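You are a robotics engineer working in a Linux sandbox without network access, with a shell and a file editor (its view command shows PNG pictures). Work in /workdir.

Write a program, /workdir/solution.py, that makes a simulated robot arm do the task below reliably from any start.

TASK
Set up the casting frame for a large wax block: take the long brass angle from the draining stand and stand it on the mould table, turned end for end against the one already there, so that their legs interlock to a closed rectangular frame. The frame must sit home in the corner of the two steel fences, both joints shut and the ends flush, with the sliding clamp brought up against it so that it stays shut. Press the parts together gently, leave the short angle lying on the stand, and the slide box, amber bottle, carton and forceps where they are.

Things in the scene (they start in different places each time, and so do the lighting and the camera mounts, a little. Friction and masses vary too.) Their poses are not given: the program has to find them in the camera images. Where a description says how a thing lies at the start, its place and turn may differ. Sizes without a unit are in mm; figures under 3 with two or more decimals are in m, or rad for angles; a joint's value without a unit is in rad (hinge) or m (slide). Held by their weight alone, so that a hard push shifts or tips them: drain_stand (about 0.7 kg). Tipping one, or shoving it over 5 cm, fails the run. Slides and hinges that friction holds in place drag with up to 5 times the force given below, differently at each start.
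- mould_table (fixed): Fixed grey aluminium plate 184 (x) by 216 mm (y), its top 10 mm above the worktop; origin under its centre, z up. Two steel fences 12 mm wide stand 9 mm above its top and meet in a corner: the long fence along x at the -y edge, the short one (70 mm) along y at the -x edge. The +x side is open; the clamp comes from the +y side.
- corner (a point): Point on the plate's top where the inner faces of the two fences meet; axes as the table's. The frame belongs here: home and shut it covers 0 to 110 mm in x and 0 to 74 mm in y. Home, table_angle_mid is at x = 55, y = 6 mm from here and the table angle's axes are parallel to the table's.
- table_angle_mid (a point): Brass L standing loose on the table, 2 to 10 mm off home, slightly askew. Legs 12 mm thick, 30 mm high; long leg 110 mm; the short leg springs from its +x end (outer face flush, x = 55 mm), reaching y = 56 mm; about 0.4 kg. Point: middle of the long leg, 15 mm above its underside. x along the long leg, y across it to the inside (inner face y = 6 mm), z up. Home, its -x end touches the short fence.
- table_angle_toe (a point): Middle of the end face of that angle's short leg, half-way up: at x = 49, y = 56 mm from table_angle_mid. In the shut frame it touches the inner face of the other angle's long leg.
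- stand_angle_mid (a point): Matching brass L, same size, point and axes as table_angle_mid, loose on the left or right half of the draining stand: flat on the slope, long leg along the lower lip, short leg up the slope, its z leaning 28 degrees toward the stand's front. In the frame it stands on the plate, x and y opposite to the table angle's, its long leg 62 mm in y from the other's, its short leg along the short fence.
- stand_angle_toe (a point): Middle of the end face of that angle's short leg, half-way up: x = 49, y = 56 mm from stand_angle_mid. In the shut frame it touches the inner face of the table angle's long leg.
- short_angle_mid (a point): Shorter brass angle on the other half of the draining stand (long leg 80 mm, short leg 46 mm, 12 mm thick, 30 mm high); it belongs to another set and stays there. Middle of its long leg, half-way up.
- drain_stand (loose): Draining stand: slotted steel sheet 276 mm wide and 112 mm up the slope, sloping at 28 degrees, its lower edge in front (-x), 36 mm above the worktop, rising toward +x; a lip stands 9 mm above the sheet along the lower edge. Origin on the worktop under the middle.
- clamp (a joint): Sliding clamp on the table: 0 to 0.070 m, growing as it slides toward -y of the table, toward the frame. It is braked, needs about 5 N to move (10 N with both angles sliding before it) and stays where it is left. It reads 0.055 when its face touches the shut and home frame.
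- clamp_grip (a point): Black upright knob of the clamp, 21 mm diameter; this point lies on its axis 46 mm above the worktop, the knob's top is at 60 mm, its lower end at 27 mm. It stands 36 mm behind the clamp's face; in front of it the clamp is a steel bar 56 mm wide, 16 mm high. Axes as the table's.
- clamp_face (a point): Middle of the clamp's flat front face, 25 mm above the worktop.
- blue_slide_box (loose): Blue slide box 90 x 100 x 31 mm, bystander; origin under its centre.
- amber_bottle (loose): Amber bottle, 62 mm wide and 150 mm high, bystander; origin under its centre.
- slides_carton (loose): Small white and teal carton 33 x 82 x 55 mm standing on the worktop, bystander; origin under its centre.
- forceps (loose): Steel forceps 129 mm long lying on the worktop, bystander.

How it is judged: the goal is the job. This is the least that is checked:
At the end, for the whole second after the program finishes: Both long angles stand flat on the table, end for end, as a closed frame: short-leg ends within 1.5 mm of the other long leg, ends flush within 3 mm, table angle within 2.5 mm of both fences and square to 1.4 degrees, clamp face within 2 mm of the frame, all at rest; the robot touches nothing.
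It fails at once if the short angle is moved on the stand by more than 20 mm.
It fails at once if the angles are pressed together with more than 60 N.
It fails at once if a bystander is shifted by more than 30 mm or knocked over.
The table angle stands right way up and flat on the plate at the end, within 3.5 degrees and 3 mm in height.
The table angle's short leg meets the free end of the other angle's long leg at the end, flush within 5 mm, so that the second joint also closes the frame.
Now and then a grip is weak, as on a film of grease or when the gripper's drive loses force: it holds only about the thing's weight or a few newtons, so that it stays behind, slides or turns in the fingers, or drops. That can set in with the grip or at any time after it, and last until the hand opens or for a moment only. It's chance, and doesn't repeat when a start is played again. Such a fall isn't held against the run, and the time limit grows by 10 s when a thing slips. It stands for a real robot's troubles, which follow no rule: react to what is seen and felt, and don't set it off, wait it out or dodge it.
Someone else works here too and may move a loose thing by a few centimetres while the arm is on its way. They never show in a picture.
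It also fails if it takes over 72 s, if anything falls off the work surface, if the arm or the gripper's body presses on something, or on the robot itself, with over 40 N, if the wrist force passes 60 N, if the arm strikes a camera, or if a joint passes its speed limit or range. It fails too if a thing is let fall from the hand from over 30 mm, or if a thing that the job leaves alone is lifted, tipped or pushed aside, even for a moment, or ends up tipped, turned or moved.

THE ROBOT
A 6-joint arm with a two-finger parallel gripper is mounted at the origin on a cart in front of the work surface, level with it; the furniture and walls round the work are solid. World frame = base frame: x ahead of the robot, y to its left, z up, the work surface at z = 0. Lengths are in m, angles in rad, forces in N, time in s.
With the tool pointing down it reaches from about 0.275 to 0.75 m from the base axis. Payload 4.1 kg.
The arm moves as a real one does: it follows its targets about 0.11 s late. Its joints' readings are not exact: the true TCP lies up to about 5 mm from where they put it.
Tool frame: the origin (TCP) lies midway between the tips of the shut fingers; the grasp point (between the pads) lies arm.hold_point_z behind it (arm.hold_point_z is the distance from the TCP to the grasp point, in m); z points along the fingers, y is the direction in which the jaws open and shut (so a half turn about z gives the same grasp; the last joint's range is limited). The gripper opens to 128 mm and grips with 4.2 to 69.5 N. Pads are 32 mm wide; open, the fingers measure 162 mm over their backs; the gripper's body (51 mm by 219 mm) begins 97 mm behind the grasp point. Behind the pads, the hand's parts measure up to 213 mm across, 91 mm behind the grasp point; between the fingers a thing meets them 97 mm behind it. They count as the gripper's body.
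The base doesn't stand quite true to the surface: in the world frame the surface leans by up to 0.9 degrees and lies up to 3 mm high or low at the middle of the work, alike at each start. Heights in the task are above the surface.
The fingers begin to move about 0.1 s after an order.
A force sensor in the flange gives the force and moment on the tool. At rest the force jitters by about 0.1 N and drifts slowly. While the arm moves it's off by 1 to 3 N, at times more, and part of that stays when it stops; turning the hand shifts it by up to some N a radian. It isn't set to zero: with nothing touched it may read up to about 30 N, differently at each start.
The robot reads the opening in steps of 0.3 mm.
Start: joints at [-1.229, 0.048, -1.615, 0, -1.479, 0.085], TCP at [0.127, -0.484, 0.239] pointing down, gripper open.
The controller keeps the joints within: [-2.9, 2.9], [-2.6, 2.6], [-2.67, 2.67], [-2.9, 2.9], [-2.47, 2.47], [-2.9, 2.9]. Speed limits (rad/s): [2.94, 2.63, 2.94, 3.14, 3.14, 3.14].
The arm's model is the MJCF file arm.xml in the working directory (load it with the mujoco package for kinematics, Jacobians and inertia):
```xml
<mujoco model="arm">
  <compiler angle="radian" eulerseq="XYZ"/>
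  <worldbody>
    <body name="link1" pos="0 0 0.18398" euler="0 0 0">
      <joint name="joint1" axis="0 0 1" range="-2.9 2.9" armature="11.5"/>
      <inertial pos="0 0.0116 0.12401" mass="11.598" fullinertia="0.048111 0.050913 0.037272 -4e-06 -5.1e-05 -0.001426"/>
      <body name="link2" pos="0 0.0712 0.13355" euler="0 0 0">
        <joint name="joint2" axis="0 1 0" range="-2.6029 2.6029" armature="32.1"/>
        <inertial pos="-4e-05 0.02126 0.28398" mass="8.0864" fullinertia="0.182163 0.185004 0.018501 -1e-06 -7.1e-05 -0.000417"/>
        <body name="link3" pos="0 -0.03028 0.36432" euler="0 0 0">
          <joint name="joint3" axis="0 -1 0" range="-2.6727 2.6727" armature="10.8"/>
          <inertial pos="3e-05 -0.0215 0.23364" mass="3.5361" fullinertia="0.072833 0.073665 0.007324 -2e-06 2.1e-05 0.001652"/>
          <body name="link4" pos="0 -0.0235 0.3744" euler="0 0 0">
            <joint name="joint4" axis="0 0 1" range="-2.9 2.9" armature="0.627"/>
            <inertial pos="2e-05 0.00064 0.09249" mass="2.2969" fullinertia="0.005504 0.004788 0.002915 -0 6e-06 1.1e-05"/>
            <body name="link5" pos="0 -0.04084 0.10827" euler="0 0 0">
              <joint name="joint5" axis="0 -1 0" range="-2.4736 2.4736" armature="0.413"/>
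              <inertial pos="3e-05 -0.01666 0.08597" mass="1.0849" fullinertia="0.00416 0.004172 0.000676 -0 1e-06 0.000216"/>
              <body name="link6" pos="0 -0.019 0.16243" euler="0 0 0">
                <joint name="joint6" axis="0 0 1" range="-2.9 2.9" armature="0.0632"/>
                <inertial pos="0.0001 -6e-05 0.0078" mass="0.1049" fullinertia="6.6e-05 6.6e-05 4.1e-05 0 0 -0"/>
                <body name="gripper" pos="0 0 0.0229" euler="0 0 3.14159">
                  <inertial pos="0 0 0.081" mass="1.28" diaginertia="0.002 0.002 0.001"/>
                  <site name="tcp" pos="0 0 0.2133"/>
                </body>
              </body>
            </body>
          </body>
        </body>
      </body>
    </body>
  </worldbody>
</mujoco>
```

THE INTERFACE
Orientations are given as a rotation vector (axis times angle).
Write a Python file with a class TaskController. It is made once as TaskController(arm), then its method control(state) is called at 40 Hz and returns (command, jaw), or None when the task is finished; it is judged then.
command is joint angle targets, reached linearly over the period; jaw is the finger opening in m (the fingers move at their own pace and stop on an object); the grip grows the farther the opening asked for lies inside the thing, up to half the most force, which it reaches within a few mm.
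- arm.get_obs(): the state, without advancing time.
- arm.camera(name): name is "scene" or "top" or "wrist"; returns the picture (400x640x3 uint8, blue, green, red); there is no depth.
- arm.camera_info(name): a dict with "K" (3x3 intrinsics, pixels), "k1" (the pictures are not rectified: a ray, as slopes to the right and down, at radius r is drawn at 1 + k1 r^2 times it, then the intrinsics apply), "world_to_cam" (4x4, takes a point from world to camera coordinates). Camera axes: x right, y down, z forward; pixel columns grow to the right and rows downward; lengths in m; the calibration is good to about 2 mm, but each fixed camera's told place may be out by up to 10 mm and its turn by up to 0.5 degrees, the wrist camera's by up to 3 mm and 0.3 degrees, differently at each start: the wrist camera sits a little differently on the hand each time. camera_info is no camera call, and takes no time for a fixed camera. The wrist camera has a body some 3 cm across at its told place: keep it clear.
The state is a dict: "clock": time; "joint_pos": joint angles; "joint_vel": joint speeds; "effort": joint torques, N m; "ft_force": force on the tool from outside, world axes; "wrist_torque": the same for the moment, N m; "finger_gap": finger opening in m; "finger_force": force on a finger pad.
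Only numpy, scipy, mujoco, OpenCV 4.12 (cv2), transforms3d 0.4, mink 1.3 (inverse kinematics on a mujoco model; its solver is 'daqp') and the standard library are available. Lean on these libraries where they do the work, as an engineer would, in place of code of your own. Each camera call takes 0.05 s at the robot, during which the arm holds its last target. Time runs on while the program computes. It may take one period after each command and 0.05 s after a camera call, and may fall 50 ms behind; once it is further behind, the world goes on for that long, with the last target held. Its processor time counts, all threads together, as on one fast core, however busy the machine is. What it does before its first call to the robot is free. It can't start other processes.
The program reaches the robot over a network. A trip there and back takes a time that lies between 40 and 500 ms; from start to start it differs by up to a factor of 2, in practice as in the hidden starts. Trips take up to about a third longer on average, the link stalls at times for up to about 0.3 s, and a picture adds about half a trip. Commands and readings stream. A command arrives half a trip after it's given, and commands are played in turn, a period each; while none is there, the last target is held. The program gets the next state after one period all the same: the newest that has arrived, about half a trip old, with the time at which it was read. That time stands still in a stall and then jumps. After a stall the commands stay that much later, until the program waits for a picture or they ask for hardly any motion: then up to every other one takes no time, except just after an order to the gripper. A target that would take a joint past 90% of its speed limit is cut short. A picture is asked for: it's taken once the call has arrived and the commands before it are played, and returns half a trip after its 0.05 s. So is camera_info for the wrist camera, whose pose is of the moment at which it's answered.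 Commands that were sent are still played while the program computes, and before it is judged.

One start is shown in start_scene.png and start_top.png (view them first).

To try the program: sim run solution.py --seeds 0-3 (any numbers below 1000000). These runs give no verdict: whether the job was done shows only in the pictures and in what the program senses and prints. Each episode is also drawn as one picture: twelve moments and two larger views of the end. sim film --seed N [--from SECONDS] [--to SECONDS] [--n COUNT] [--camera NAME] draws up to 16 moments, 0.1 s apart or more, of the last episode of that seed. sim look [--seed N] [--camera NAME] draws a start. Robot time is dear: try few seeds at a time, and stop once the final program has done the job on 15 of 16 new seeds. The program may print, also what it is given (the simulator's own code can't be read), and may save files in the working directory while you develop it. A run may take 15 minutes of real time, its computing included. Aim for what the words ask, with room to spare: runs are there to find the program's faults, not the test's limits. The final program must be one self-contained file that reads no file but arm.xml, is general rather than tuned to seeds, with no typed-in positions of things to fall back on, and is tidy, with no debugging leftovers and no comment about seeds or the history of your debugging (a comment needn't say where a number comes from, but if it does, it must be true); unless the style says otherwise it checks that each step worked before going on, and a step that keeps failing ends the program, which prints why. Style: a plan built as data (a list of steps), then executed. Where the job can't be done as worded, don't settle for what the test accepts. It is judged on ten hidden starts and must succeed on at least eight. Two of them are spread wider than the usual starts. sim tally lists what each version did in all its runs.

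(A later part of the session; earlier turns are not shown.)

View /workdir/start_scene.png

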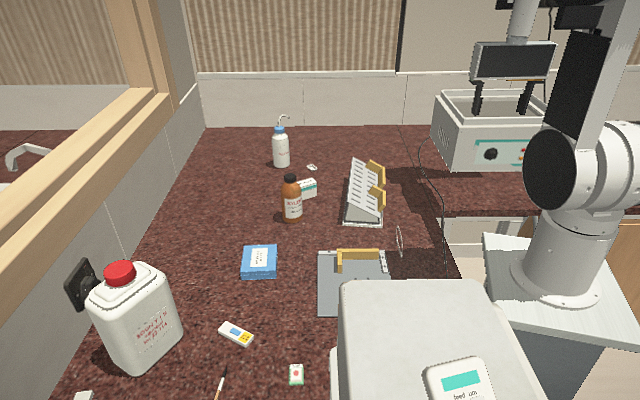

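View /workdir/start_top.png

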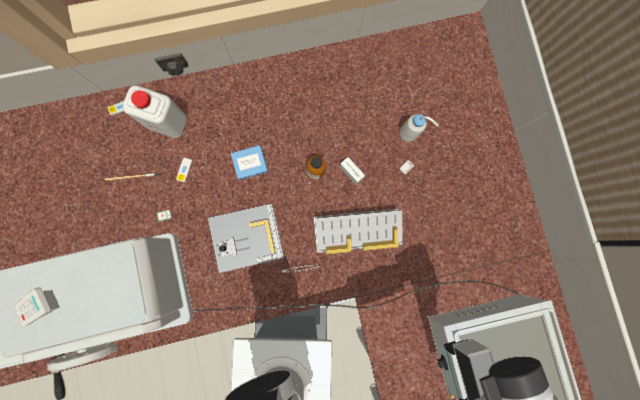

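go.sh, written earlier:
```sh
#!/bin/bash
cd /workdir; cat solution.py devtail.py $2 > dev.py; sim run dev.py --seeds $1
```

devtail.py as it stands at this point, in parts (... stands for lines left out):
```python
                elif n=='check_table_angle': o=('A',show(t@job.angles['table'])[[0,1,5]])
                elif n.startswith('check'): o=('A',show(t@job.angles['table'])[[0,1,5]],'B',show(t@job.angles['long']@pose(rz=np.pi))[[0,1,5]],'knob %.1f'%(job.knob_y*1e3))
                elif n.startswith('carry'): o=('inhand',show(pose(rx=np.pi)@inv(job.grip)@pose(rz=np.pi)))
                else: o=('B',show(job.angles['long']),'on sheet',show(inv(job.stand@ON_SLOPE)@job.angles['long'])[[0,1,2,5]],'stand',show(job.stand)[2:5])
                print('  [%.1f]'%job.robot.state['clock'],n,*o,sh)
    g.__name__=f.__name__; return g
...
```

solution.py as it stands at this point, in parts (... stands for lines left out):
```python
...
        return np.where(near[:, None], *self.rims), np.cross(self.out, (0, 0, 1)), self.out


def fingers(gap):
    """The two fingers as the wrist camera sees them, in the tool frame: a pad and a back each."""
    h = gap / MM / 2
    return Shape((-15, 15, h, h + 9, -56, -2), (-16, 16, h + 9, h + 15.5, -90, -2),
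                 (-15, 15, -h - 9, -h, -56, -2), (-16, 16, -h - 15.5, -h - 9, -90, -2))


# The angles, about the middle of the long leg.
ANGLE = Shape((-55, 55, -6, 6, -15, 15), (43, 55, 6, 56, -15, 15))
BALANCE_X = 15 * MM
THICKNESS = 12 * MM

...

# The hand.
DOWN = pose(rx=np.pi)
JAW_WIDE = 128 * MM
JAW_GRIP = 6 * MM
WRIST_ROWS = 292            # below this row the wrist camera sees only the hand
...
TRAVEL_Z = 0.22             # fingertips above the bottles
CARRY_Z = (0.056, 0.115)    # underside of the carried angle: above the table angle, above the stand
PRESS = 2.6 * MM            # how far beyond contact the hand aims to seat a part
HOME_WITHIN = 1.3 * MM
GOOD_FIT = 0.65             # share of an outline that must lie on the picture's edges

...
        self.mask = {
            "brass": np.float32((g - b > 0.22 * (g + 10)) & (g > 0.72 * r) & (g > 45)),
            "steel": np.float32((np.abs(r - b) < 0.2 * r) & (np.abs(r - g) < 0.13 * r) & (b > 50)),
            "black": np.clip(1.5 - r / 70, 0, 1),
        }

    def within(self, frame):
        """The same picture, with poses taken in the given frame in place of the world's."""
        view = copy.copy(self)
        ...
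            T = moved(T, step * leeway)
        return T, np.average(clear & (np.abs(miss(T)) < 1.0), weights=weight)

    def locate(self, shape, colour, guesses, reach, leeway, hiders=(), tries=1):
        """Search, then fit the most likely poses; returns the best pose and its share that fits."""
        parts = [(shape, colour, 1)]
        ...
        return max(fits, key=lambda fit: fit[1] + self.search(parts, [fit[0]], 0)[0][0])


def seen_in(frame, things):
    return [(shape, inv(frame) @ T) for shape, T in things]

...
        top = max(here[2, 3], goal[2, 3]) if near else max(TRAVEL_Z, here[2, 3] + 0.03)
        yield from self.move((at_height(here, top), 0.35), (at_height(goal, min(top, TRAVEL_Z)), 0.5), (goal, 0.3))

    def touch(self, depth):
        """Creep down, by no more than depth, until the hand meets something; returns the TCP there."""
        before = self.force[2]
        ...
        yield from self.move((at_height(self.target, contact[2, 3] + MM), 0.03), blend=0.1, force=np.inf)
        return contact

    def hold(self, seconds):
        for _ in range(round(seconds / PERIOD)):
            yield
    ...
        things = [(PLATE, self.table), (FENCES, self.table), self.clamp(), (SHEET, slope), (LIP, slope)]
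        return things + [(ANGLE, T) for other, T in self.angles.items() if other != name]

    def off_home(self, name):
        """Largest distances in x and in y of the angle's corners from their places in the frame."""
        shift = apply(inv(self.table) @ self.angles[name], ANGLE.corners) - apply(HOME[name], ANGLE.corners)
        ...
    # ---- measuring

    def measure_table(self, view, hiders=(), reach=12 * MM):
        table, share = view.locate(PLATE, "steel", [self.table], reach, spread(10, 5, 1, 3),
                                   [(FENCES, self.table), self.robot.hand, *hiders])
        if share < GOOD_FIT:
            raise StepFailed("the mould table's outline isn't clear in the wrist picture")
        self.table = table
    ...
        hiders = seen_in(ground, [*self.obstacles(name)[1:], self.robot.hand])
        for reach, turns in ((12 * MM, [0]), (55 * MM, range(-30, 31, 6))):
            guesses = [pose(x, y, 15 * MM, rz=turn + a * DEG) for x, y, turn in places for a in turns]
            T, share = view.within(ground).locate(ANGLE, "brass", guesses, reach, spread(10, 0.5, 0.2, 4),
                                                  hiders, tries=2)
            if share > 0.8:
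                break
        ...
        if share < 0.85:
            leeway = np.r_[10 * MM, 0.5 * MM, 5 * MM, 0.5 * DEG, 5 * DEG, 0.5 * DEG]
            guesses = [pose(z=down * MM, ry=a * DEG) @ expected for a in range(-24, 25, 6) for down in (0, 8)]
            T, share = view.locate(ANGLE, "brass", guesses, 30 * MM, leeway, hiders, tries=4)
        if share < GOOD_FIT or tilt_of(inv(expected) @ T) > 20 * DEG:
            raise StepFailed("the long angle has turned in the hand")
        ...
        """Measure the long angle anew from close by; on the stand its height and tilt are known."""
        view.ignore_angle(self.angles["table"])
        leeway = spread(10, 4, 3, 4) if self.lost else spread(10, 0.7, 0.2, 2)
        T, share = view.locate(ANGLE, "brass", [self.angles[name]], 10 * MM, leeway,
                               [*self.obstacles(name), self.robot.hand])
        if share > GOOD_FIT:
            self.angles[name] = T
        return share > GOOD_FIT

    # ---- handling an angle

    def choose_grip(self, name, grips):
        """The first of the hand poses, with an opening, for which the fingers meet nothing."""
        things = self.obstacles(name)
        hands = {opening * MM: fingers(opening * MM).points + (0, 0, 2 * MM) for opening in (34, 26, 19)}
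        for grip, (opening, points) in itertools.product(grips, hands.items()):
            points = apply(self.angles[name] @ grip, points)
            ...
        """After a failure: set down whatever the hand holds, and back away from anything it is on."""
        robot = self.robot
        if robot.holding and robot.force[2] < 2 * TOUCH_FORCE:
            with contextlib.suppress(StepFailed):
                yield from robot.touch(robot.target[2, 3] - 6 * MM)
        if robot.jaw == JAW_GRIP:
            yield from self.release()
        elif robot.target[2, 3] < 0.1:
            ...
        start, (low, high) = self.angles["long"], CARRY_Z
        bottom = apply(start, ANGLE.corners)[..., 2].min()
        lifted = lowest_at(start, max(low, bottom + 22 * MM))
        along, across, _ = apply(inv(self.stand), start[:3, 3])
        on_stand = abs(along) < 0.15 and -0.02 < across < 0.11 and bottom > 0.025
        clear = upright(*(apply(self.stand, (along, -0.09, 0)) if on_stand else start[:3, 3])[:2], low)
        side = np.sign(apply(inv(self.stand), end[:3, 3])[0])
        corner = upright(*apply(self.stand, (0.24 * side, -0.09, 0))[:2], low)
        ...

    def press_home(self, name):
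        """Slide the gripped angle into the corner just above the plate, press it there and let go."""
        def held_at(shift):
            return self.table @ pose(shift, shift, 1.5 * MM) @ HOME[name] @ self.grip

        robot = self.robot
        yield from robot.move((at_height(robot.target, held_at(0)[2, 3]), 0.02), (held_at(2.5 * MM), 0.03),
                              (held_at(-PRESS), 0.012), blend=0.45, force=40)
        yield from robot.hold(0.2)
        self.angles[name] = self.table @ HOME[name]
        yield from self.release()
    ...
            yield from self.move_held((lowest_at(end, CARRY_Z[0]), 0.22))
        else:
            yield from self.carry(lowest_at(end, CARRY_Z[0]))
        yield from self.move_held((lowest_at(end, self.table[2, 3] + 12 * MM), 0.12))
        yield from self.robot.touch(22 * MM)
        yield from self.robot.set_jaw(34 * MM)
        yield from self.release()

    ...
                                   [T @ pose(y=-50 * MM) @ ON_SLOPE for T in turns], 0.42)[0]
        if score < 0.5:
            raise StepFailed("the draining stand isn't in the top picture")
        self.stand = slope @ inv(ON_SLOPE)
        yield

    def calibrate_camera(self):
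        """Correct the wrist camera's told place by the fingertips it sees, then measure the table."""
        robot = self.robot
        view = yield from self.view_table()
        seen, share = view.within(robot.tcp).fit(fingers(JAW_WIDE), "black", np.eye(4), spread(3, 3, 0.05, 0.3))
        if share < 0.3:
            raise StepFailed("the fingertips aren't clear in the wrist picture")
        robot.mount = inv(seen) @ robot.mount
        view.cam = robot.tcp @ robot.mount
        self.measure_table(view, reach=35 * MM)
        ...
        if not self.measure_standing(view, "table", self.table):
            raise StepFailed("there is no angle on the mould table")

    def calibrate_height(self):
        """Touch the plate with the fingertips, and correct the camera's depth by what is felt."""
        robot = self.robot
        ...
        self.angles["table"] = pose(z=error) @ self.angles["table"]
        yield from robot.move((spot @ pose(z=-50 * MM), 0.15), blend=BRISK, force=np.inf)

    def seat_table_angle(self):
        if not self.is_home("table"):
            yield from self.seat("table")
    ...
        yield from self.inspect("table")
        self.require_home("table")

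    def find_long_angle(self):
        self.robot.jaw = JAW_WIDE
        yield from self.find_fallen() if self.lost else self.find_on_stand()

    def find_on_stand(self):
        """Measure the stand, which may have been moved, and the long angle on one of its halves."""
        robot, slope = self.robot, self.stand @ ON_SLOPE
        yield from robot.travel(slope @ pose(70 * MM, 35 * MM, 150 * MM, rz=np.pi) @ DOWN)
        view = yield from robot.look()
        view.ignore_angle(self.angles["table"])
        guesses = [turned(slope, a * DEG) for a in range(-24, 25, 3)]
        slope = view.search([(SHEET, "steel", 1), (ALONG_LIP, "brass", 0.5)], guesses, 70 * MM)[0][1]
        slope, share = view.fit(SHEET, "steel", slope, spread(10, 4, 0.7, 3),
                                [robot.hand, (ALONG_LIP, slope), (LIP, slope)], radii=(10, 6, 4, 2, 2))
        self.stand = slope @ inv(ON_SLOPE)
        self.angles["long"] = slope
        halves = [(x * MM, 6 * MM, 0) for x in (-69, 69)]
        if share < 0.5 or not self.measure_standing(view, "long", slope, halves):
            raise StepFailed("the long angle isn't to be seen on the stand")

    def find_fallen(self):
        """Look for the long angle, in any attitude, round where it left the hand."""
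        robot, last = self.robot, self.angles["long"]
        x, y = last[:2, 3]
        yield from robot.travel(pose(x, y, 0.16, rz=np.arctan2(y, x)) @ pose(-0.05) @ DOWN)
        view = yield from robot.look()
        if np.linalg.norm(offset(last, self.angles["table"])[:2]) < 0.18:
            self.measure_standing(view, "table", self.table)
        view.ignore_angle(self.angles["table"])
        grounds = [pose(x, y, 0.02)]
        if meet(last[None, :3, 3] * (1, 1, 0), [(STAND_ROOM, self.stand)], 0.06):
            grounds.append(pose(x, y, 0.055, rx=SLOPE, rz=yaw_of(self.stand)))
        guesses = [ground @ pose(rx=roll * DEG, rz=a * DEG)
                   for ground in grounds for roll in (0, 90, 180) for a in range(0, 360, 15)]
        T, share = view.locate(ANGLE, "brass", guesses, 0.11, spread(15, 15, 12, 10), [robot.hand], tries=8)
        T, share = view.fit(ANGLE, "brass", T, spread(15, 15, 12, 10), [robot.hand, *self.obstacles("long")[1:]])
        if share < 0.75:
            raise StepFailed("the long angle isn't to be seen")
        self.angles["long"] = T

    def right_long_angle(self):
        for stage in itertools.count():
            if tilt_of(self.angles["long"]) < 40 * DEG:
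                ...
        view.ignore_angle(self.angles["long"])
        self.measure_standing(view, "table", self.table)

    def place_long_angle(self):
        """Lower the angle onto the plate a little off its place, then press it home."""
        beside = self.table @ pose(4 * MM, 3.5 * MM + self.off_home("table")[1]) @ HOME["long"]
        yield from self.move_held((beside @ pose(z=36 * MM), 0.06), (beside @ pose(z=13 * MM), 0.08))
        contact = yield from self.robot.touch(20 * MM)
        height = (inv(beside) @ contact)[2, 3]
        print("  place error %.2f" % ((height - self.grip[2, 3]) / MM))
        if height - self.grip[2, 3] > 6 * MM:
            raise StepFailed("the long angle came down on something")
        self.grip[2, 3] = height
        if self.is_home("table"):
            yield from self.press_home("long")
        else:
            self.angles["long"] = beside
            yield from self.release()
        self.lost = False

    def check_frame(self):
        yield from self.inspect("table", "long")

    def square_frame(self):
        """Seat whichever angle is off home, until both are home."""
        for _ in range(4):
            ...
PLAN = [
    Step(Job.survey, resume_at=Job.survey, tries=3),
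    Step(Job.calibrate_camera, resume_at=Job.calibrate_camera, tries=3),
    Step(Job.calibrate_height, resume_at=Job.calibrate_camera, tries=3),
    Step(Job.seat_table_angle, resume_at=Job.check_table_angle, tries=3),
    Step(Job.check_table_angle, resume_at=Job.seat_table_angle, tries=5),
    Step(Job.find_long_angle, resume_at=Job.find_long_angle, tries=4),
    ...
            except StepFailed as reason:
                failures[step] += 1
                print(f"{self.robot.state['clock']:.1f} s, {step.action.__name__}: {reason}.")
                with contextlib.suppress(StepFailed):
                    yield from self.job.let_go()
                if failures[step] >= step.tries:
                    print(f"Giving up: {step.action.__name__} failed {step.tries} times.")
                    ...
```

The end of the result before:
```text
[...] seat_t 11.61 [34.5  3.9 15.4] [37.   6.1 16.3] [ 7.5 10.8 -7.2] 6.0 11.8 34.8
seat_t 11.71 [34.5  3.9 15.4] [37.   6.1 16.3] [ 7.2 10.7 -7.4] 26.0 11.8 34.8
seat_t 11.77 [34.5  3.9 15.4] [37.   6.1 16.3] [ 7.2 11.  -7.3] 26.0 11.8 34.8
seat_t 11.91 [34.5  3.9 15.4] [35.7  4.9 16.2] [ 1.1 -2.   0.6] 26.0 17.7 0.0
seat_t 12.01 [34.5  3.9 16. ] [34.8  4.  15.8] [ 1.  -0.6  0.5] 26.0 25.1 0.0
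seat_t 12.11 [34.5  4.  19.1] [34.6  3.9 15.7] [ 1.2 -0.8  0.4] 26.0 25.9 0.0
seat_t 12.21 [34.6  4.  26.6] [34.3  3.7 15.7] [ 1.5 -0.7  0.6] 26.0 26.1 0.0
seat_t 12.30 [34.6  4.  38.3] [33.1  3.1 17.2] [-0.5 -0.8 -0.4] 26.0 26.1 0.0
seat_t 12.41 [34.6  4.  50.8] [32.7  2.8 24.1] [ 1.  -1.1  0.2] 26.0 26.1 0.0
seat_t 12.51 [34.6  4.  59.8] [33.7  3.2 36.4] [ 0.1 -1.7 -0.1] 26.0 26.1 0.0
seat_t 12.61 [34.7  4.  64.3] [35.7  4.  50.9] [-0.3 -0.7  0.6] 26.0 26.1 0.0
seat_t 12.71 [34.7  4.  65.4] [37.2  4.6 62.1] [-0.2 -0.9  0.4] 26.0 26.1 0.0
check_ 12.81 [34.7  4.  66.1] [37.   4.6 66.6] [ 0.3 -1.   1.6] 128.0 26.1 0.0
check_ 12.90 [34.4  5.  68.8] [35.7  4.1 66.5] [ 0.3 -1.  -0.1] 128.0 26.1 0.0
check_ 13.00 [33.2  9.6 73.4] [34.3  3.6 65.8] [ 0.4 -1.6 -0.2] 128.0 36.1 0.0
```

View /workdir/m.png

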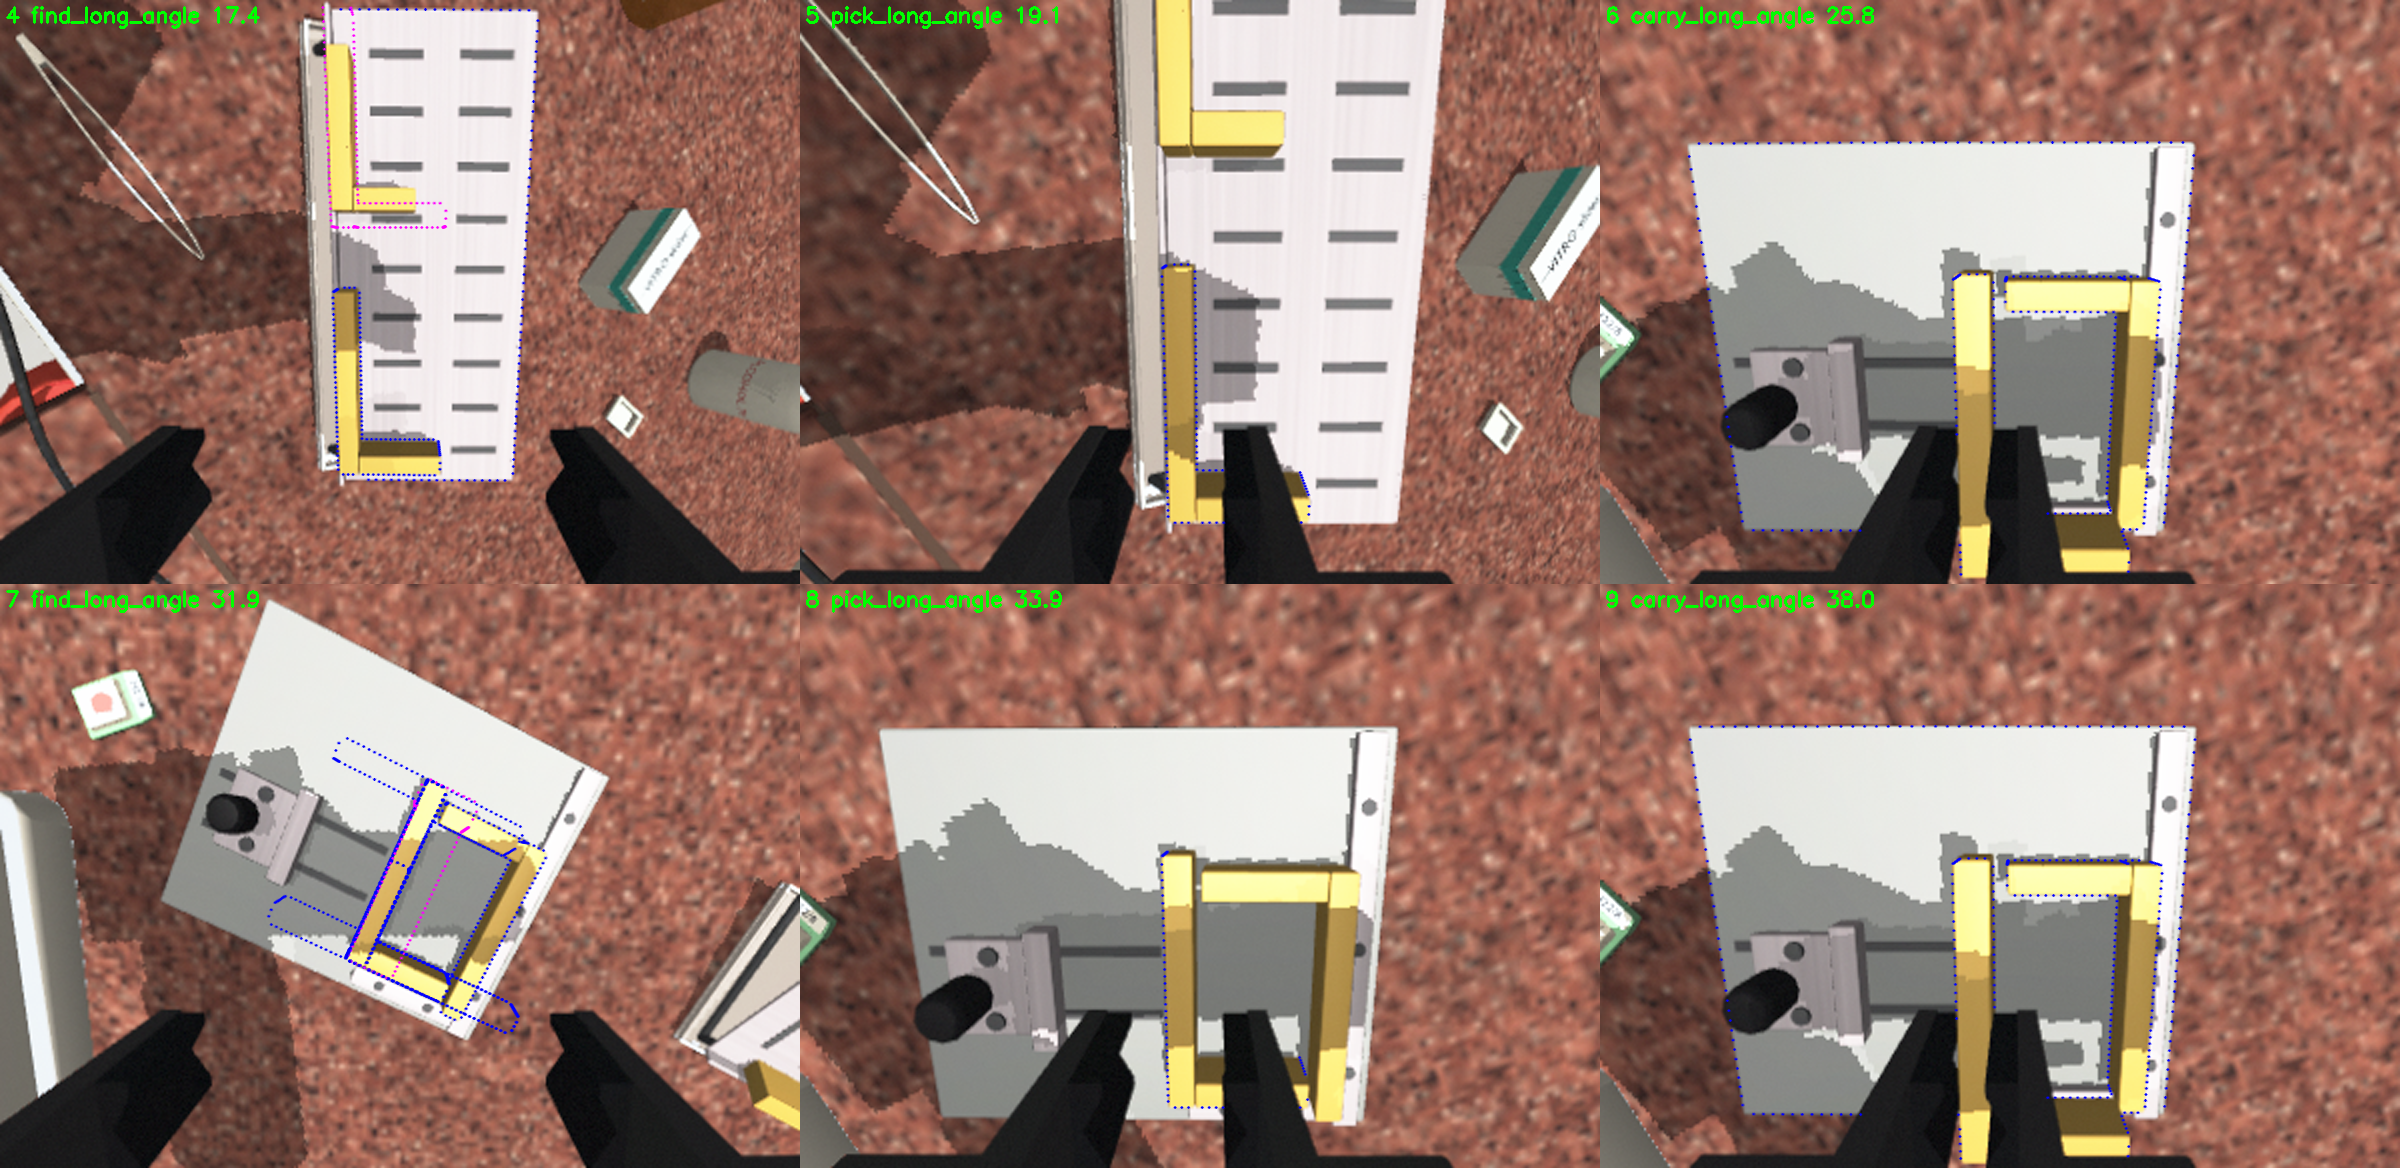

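```bash
cd /workdir; python - <<'E'
s=open('solution.py').read()
def rep(a,b,n=1):
    global s
    assert s.count(a)==n,(a,s.count(a)); s=s.replace(a,b)
def cut(a,b,new=''):
    global s
    i=s.index(a); j=s.index(b,i); s=s[:i]+new+s[j:]
cut('def fingers(gap):','# The angles, about','''def fingers(gap):
    """The two fingers in the tool frame: a pad and a back each."""
    h = gap / MM / 2
    return Shape((-15, 15, h, h + 9, -54, 0), (-16, 16, h + 9, h + 15.5, -88, 0),
                 (-15, 15, -h - 9, -h, -54, 0), (-16, 16, -h - 15.5, -h - 9, -88, 0))


''')
rep('''BALANCE_X = 15''','''ANGLE_ENDS = np.array([(-47, 0, 0), (49, 0, 0), (49, 48, 0)]) * MM     # free end, corner, toe
BALANCE_X = 15''')
rep('''JAW_WIDE = 128''','''TIPS_AS_SEEN = pose(z=-4 * MM)      # the fingertips look this much short of where they touch
JAW_WIDE = 128''')
rep('''            "black": np.clip(1.5 - r / 70, 0, 1),
        }
''','''            "black": np.clip(1.5 - r / 70, 0, 1),
        }
        self.near_brass = cv2.dilate(self.mask["brass"], np.ones((3, 3), np.uint8))
''')
cut('    def locate(self','def seen_in','''    def is_whole_angle(self, T, hiders):
        """Whether all ends of a long angle at T that are in sight are brass; the short angle's aren't."""
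        ends = apply(T, ANGLE_ENDS)
        uv = np.int32(np.round(self.project(ends)))
        in_sight = (uv >= 0).all(1) & (uv < self.size).all(1)
        for shape, place in hiders:
            in_sight &= ~shape.hits(apply(inv(place), self.cam[:3, 3]), apply(inv(place), ends), 1)
        return in_sight.any() and self.near_brass[uv[in_sight, 1], uv[in_sight, 0]].all()

    def locate_angle(self, guesses, reach, leeway, hiders, tries=1):
        """Search for a long angle and fit the likeliest poses; returns the best and its share that fits."""
        parts, fits = [(ANGLE, "brass", 1)], []
        for _, T in self.search(parts, guesses, reach)[:tries]:
            T, share = self.fit(ANGLE, "brass", T, leeway, hiders)
            fits.append((T, share * self.is_whole_angle(T, hiders)))
        return max(fits, key=lambda fit: fit[1] + self.search(parts, [fit[0]], 0)[0][0])


''')
cut('    def touch(self, depth):','    def hold(self','''    def lower(self, depth):
        """Creep down by depth, or until the hand meets something; returns whether it did."""
        before = self.force[2]
        met = yield from self.move((pose(z=-depth) @ self.target, 0.009), blend=BRISK,
                                   until=lambda: self.force[2] - before > TOUCH_FORCE)
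        if met:
            self.q = self.ik(at_height(self.target, self.tcp[2, 3] + HOVER), self.q)
            yield from self.settle()
        return met

''')
rep('''HOME_WITHIN =''','''HOVER = 1.5 * MM            # how far above the plate a part is slid
HOME_WITHIN =''')
rep('''        table, share = view.locate(PLATE, "steel", [self.table], reach, spread(10, 5, 1, 3),
                                   [(FENCES, self.table), self.robot.hand, *hiders])
''','''        table = view.search([(PLATE, "steel", 1)], [self.table], reach)[0][1]
        table, share = view.fit(PLATE, "steel", table, spread(10, 5, 1, 3), [(FENCES, table), self.robot.hand, *hiders])
''')
rep('''            T, share = view.within(ground).locate(ANGLE, "brass", guesses, reach, spread(10, 0.5, 0.2, 4),
                                                  hiders, tries=2)''','''            T, share = view.within(ground).locate_angle(guesses, reach, spread(10, 0.5, 0.2, 4), hiders, tries=2)''')
rep('view.locate(ANGLE, "brass", guesses, 30 * MM','view.locate_angle(guesses, 30 * MM')
rep('''        T, share = view.locate(ANGLE, "brass", [self.angles[name]], 10 * MM, leeway,
                               [*self.obstacles(name), self.robot.hand])''','''        T, share = view.locate_angle([self.angles[name]], 10 * MM, leeway, [*self.obstacles(name), self.robot.hand])''')
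rep('fingers(opening * MM).points + (0, 0, 2 * MM) for','fingers(opening * MM).points for')
rep('''            with contextlib.suppress(StepFailed):
                yield from robot.touch(robot.target[2, 3] - 6 * MM)
''','''            yield from robot.lower(robot.target[2, 3] - 6 * MM)
''')
rep('''        along, across, _ = apply(inv(self.stand), start[:3, 3])
        on_stand = abs(along) < 0.15 and -0.02 < across < 0.11 and bottom > 0.025
''','''        along = apply(inv(self.stand), start[:3, 3])[0]
        on_stand = self.over_stand(start) and bottom > 0.025
''')
rep('''    def off_home(self, name):''','''    def over_stand(self, T, margin=0.0):
        return meet(at_height(T, 0.05)[None, :3, 3], [(STAND_ROOM, self.stand)], margin)

    def off_home(self, name):''')
cut('        def held_at(shift):','        yield from robot.hold(0.2)','''        def held_at(x, y):
            return self.table @ pose(x, y, HOVER) @ HOME[name] @ self.grip

        robot, near = self.robot, 2.5 * MM
        x, y, _ = apply(inv(self.table), robot.target[:3, 3]) - apply(inv(self.table), held_at(0, 0)[:3, 3])
        yield from robot.move((at_height(robot.target, held_at(x, y)[2, 3]), 0.02), (held_at(x, near), 0.03),
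                              (held_at(near, near), 0.03), (held_at(-PRESS, -PRESS), 0.012), blend=0.45, force=40)
''')
rep('''        yield from self.move_held((lowest_at(end, self.table[2, 3] + 12 * MM), 0.12))
        yield from self.robot.touch(22 * MM)
''','''        yield from self.move_held((lowest_at(end, spot[2, 3] + 8 * MM), 0.12))
        yield from self.robot.lower(8 * MM)
''')
rep('''        seen, share = view.within(robot.tcp).fit(fingers(JAW_WIDE), "black", np.eye(4), spread(3, 3, 0.05, 0.3))''',
'''        seen, share = view.within(robot.tcp).fit(fingers(JAW_WIDE), "black", TIPS_AS_SEEN, spread(3, 4, 0.05, 0.3))''')
rep("robot.mount = inv(seen) @ robot.mount","robot.mount = TIPS_AS_SEEN @ inv(seen) @ robot.mount")
cut('    def calibrate_height(self):','    def seat_table_angle')
rep("    Step(Job.calibrate_height, resume_at=Job.calibrate_camera, tries=3),\n","")
rep('''        self.stand = slope @ inv(ON_SLOPE)
        yield
''','''        self.stand = slope @ inv(ON_SLOPE)
        self.angles["long"] = slope @ pose(y=6 * MM, z=15 * MM)
        yield
''')
cut('    def find_long_angle(self):','    def right_long_angle','''    def find_long_angle(self):
        """Look on the stand if that is where it was; else round its last place, then along the way."""
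        self.robot.jaw = JAW_WIDE
        last = self.angles["long"]
        if self.over_stand(last) and (yield from self.find_on_stand()):
            self.lost = False
            return
        self.lost = True
        start, end = apply(self.stand, (0, -0.05, 0)), self.table[:3, 3]
        for spot in (last[:3, 3], (start + end) / 2, start):
            if (yield from self.find_fallen(*spot[:2])):
                return
        raise StepFailed("the long angle isn't to be seen")

''')
rep('''    # ---- handling an angle
''','''    def find_on_stand(self):
        """Measure the stand, which may have been moved; returns whether the long angle lies on it."""
        robot, slope = self.robot, self.stand @ ON_SLOPE
        yield from robot.travel(slope @ pose(70 * MM, 35 * MM, 150 * MM, rz=np.pi) @ DOWN)
        view = yield from robot.look()
        view.ignore_angle(self.angles["table"])
        guesses = [turned(slope, a * DEG) for a in range(-24, 25, 3)]
        slope = view.search([(SHEET, "steel", 1), (ALONG_LIP, "brass", 0.5)], guesses, 70 * MM)[0][1]
        slope, share = view.fit(SHEET, "steel", slope, spread(10, 4, 0.7, 3),
                                [robot.hand, (ALONG_LIP, slope), (LIP, slope)], radii=(10, 6, 4, 2, 2))
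        if share < 0.5:
            return False
        self.stand = slope @ inv(ON_SLOPE)
        return self.measure_standing(view, "long", slope, [(x * MM, 6 * MM, 0) for x in (-66, 66)])

    def find_fallen(self, x, y):
        """Look for the long angle, in any attitude, round a place; returns whether it is there."""
        robot, spot = self.robot, pose(x, y, 0.02)
        yield from robot.travel(pose(x, y, 0.16, rz=np.arctan2(y, x)) @ pose(-0.05) @ DOWN)
        view = yield from robot.look()
        if np.linalg.norm(offset(spot, self.angles["table"])[:2]) < 0.18:
            self.measure_standing(view, "table", self.table)
        view.ignore_angle(self.angles["table"])
        grounds = [spot] + [pose(x, y, 0.055, rx=SLOPE, rz=yaw_of(self.stand))] * int(self.over_stand(spot, 0.06))
        guesses = [ground @ pose(rx=roll * DEG, rz=a * DEG)
                   for ground in grounds for roll in (0, 90, 180) for a in range(0, 360, 15)]
        leeway = spread(15, 15, 12, 10)
        T, _ = view.locate_angle(guesses, 0.11, leeway, [robot.hand], tries=8)
        T, share = view.locate_angle([T], 0, leeway, [robot.hand, *self.obstacles("long")[1:]])
        if share > GOOD_FIT:
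            self.angles["long"] = T
        return share > GOOD_FIT

    # ---- handling an angle
''')
cut('    def place_long_angle(self):','    def check_frame','''    def place_long_angle(self):
        """Lower the angle a little off its place and press it home.

        If the table angle has been pushed out of place, it is only set down clear of that.
        """
        robot, things = self.robot, self.obstacles("long")[1:]
        outline = np.vstack([ANGLE.points, apply(self.grip, fingers(26 * MM).points)])
        spots = [self.table @ pose(x * MM, y * MM) @ HOME["long"] for x in (4, 30, 62) for y in range(4, 50, 3)]
        spot = next((T for T in spots if not meet(apply(T, outline), things, 2.5 * MM)), None)
        if spot is None:
            raise StepFailed("there is no room for the long angle on the plate")
        yield from self.move_held((spot @ pose(z=44 * MM), 0.08), (spot @ pose(z=12 * MM), 0.08))
        if (yield from robot.lower(12 * MM - HOVER)):
            height = (inv(spot) @ robot.target)[2, 3] - HOVER
            if height - self.grip[2, 3] > 7 * MM:
                raise StepFailed("the long angle came down on something")
            self.grip[2, 3] = height
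        self.angles["long"], self.lost = spot, False
        yield from self.press_home("long") if self.off_home("table").max() < 3 * MM else self.release()

''')
open('solution.py','w').write(s)
s=open('devtail.py').read()
rep("'stand',show(job.stand)[2:5])","'stand moved',show(inv(ST[0])@job.stand)[[0,1,2,5]])")
rep("        finally:\n","        finally:\n            if f.__name__=='survey': ST[:]=[job.stand]\n")
rep("TAG=['']","ST=[]; TAG=['']")
open('devtail.py','w').write(s)
E
cat > touch.py <<'E'

def touch(job):
    r=job.robot; r.jaw=.01
    P=lambda z: job.table@pose(.06,.037,z)@DOWN
    yield from r.move((P(.06),.2)); yield from r.move((P(.004),.1))
    b=r.force[2]; met=yield from r.move((P(-.006),.004),blend=.2,until=lambda:r.force[2]-b>5)
    print('  TOUCH',met,'%.2f'%(apply(inv(job.table),r.tcp[:3,3])[2]*1e3))
    yield from r.move((P(.1),.1),force=np.inf,blend=.2)
PLAN.append(Step(touch,touch,1))
E
sed -i 's/r.jaw=.01/r.jaw=.004/' touch.py; ./go.sh 7-10 touch.py
```

```text
seed 7: ran (41.73 s, 0.6 s of it while the program computed)
  peaks (forces smoothed over 0.04 s; joint_speed as a share of its limit): {'wrist_N': 15.84, 'joint_speed': 0.56}
  printed:
      log /workdir/d/r_225330782.pkl
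      [3.4] calibrate_camera fingers [ 0.79 -1.14 -4.67 -0.05] table [539.83 -12.87  10.18  -0.4    0.18  -9.9 ] A [60.38 11.21  1.6 ] knob 156.4 f0.54 p1.00 k1.00 a1.00
      [10.9] check_table_angle A [55.57  6.1   0.19] p1.00 k1.00 a1.00
      [14.0] find_long_angle B [ 479.68 -217.82   55.09   28.02    0.03 -114.67] on sheet [-69.58   6.11  14.93  -0.13] stand moved [ 5.69 -5.96  3.07 -4.55] s0.98 a0.97 a0.61
      [18.1] pick_long_angle B [ 479.49 -217.73   54.73   27.94    0.03 -114.7 ] on sheet [-69.58   5.75  14.72  -0.15] stand moved [ 5.69 -5.96  3.07 -4.55] a0.99
      [21.7] carry_long_angle inhand [14.31  0.63  1.09  0.04  0.05  0.04] p0.99 a0.92 a1.00
      [28.3] check_frame A [55.04  5.78  0.11] B [54.97 68.01  0.18] knob 156.1 p0.99 k1.00 a1.00 a1.00
      clamp [-2.98 -0.9 ] 8.6 13.8
      [35.8] check_result A [55.51  5.69  0.12] B [55.44 68.09  0.16] knob 110.5 p0.99 k1.00 a1.00 a0.86
      TOUCH True 1.77
    40.3 s: the frame is home, shut and clamped.
seed 8: ran (51.67 s, 0.68 s of it while the program computed)
  peaks (forces smoothed over 0.04 s; joint_speed as a share of its limit): {'wrist_N': 17.25, 'joint_speed': 0.56}
  printed:
      log /workdir/d/r_225330782.pkl
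      [3.6] calibrate_camera fingers [ 0.41 -1.84 -4.85  0.06] table [593.91  -7.97   9.67  -0.43   0.23   9.27] A [64.58  9.48 -0.37] knob 164.7 f0.66 p1.00 k1.00 a1.00
      [11.4] check_table_angle A [55.36  6.07  0.23] p1.00 k1.00 a1.00
      [14.2] find_long_angle B [ 484.02 -335.97   50.92   27.96    0.11 -108.33] on sheet [65.51  4.21 14.99 -0.15] stand moved [ 2.82  4.29 -0.24  1.8 ] s1.00 a0.87 a0.52
      [18.0] pick_long_angle B [ 484.12 -336.97   50.89   27.9     0.1  -108.22] on sheet [66.43  4.55 14.77 -0.04] stand moved [ 2.82  4.29 -0.24  1.8 ] a0.94
      [22.5] carry_long_angle inhand [17.14  0.95 -1.34 -0.34  7.42  0.12] p0.98 a0.82 a0.93 a0.96 a0.84 a0.94 a1.00
      [29.6] check_frame A [55.07  5.83  0.04] B [55.1  69.    0.48] knob 164.6 p1.00 k1.00 a0.99 a0.94
    Seating the long angle again, [0.6 1.5] mm off home.
      clamp [-2.41 -0.42] 7.1 11.9
      clamp [-3.61 -0.52] 7.1 16.2
      [45.5] check_result A [55.17  5.77  0.09] B [55.04 67.96  0.  ] knob 110.3 p1.00 k1.00 a1.00 a1.00
      TOUCH True 1.87
    50.1 s: the frame is home, shut and clamped.
seed 9: ran (39.13 s, 1.01 s of it while the program computed)
  peaks (forces smoothed over 0.04 s; joint_speed as a share of its limit): {'wrist_N': 18.06, 'joint_speed': 0.52}
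  printed:
      log /workdir/d/r_225330901.pkl
      [3.5] calibrate_camera fingers [ 1.11  0.55 -3.81 -0.01] table [576.32 -62.47  10.85  -0.38   0.03   8.99] A [63.19 11.42  1.95] knob 165.5 f0.70 p1.00 k0.98 a1.00
      [11.2] check_table_angle A [55.43  6.13  0.08] p1.00 k0.97 a0.99
      [13.6] find_long_angle B [ 545.27 -297.48   56.35   28.01    0.11 -120.25] on sheet [69.5   5.85 14.89 -0.13] stand moved [ 9.48 -7.23  4.53 -0.12] s1.00 a1.00 a0.52
      [17.2] pick_long_angle B [ 545.4  -297.57   55.97   27.93    0.11 -120.18] on sheet [69.51  5.81 14.48 -0.07] stand moved [ 9.48 -7.23  4.53 -0.12] a0.96
      [21.0] carry_long_angle inhand [14.3   1.34 -7.17  0.14  8.49  0.39] p0.97 a0.75 a0.93 a0.90 a0.73 a0.93 a1.00
      [28.1] check_frame A [55.29  5.92  0.11] B [55.22 69.47  0.86] knob 165.6 p1.00 k0.98 a0.98 a1.00
    Seating the long angle again, [1.1 2.3] mm off home.
    29.6 s, square_frame: the long angle has moved.
      [31.7] check_frame A [55.35  5.93 -0.  ] B [55.3  69.44  0.86] knob 165.5 p0.99 k0.98 a0.99 a0.99
    Seating the long angle again, [1.1 2.3] mm off home.
    33.2 s, square_frame: the long angle has moved.
      [35.4] check_frame A [55.4   5.8   0.04] B [55.42 69.24  0.87] knob 165.4 p0.99 k1.00 a0.98 a0.99
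    Seating the long angle again, [1.3 2.1] mm off home.
    36.9 s, square_frame: the long angle has moved.
    Giving up: square_frame failed 3 times.
seed 10: ran (42.96 s, 0.57 s of it while the program computed)
  peaks (forces smoothed over 0.04 s; joint_speed as a share of its limit): {'wrist_N': 21.33, 'joint_speed': 0.57}
  printed:
      log /workdir/d/r_225330769.pkl
      [3.4] calibrate_camera fingers [-0.53 -2.35 -2.89 -0.02] table [421.27  46.91   9.47  -0.25   0.02 -12.6 ] A [61.92  8.29  1.69] knob 160.8 f0.69 p0.99 k1.00 a1.00
      [11.1] check_table_angle A [55.55  6.21  0.19] p1.00 k1.00 a1.00
      [14.1] find_long_angle B [ 519.12 -351.54   55.2    27.9     0.2  -124.33] on sheet [70.96  5.76 14.92 -0.31] stand moved [ 4.66  1.87  3.41 -4.04] s0.96 a1.00 a0.46
      [17.6] pick_long_angle B [ 519.61 -351.18   55.01   27.81    0.2  -124.22] on sheet [70.38  5.85 14.65 -0.21] stand moved [ 4.66  1.87  3.41 -4.04] a0.95
      [21.7] carry_long_angle inhand [14.08  0.66  1.02  0.06  0.05  0.03] p0.99 a0.92 a1.00
      [28.4] check_frame A [55.34  5.85 -0.01] B [55.06 68.53  0.01] knob 161.0 p1.00 k1.00 a0.99 a1.00
      clamp [-3.68 -1.28] 11.7 13.1
      clamp [-4.88 -1.45] 11.7 19.6
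      [37.0] check_result A [55.32  5.73 -0.08] B [55.11 67.94  0.1 ] knob 110.3 p1.00 k1.00 a1.00 a1.00
      TOUCH True 1.70
    41.6 s: the frame is home, shut and clamped.
seed 7 drawn, picture: /workdir/pics/film_16_7.png
seed 8 drawn, picture: /workdir/pics/film_16_8.png
seed 9 drawn, picture: /workdir/pics/film_16_9.png
seed 10 drawn, picture: /workdir/pics/film_16_10.png
4 run
```

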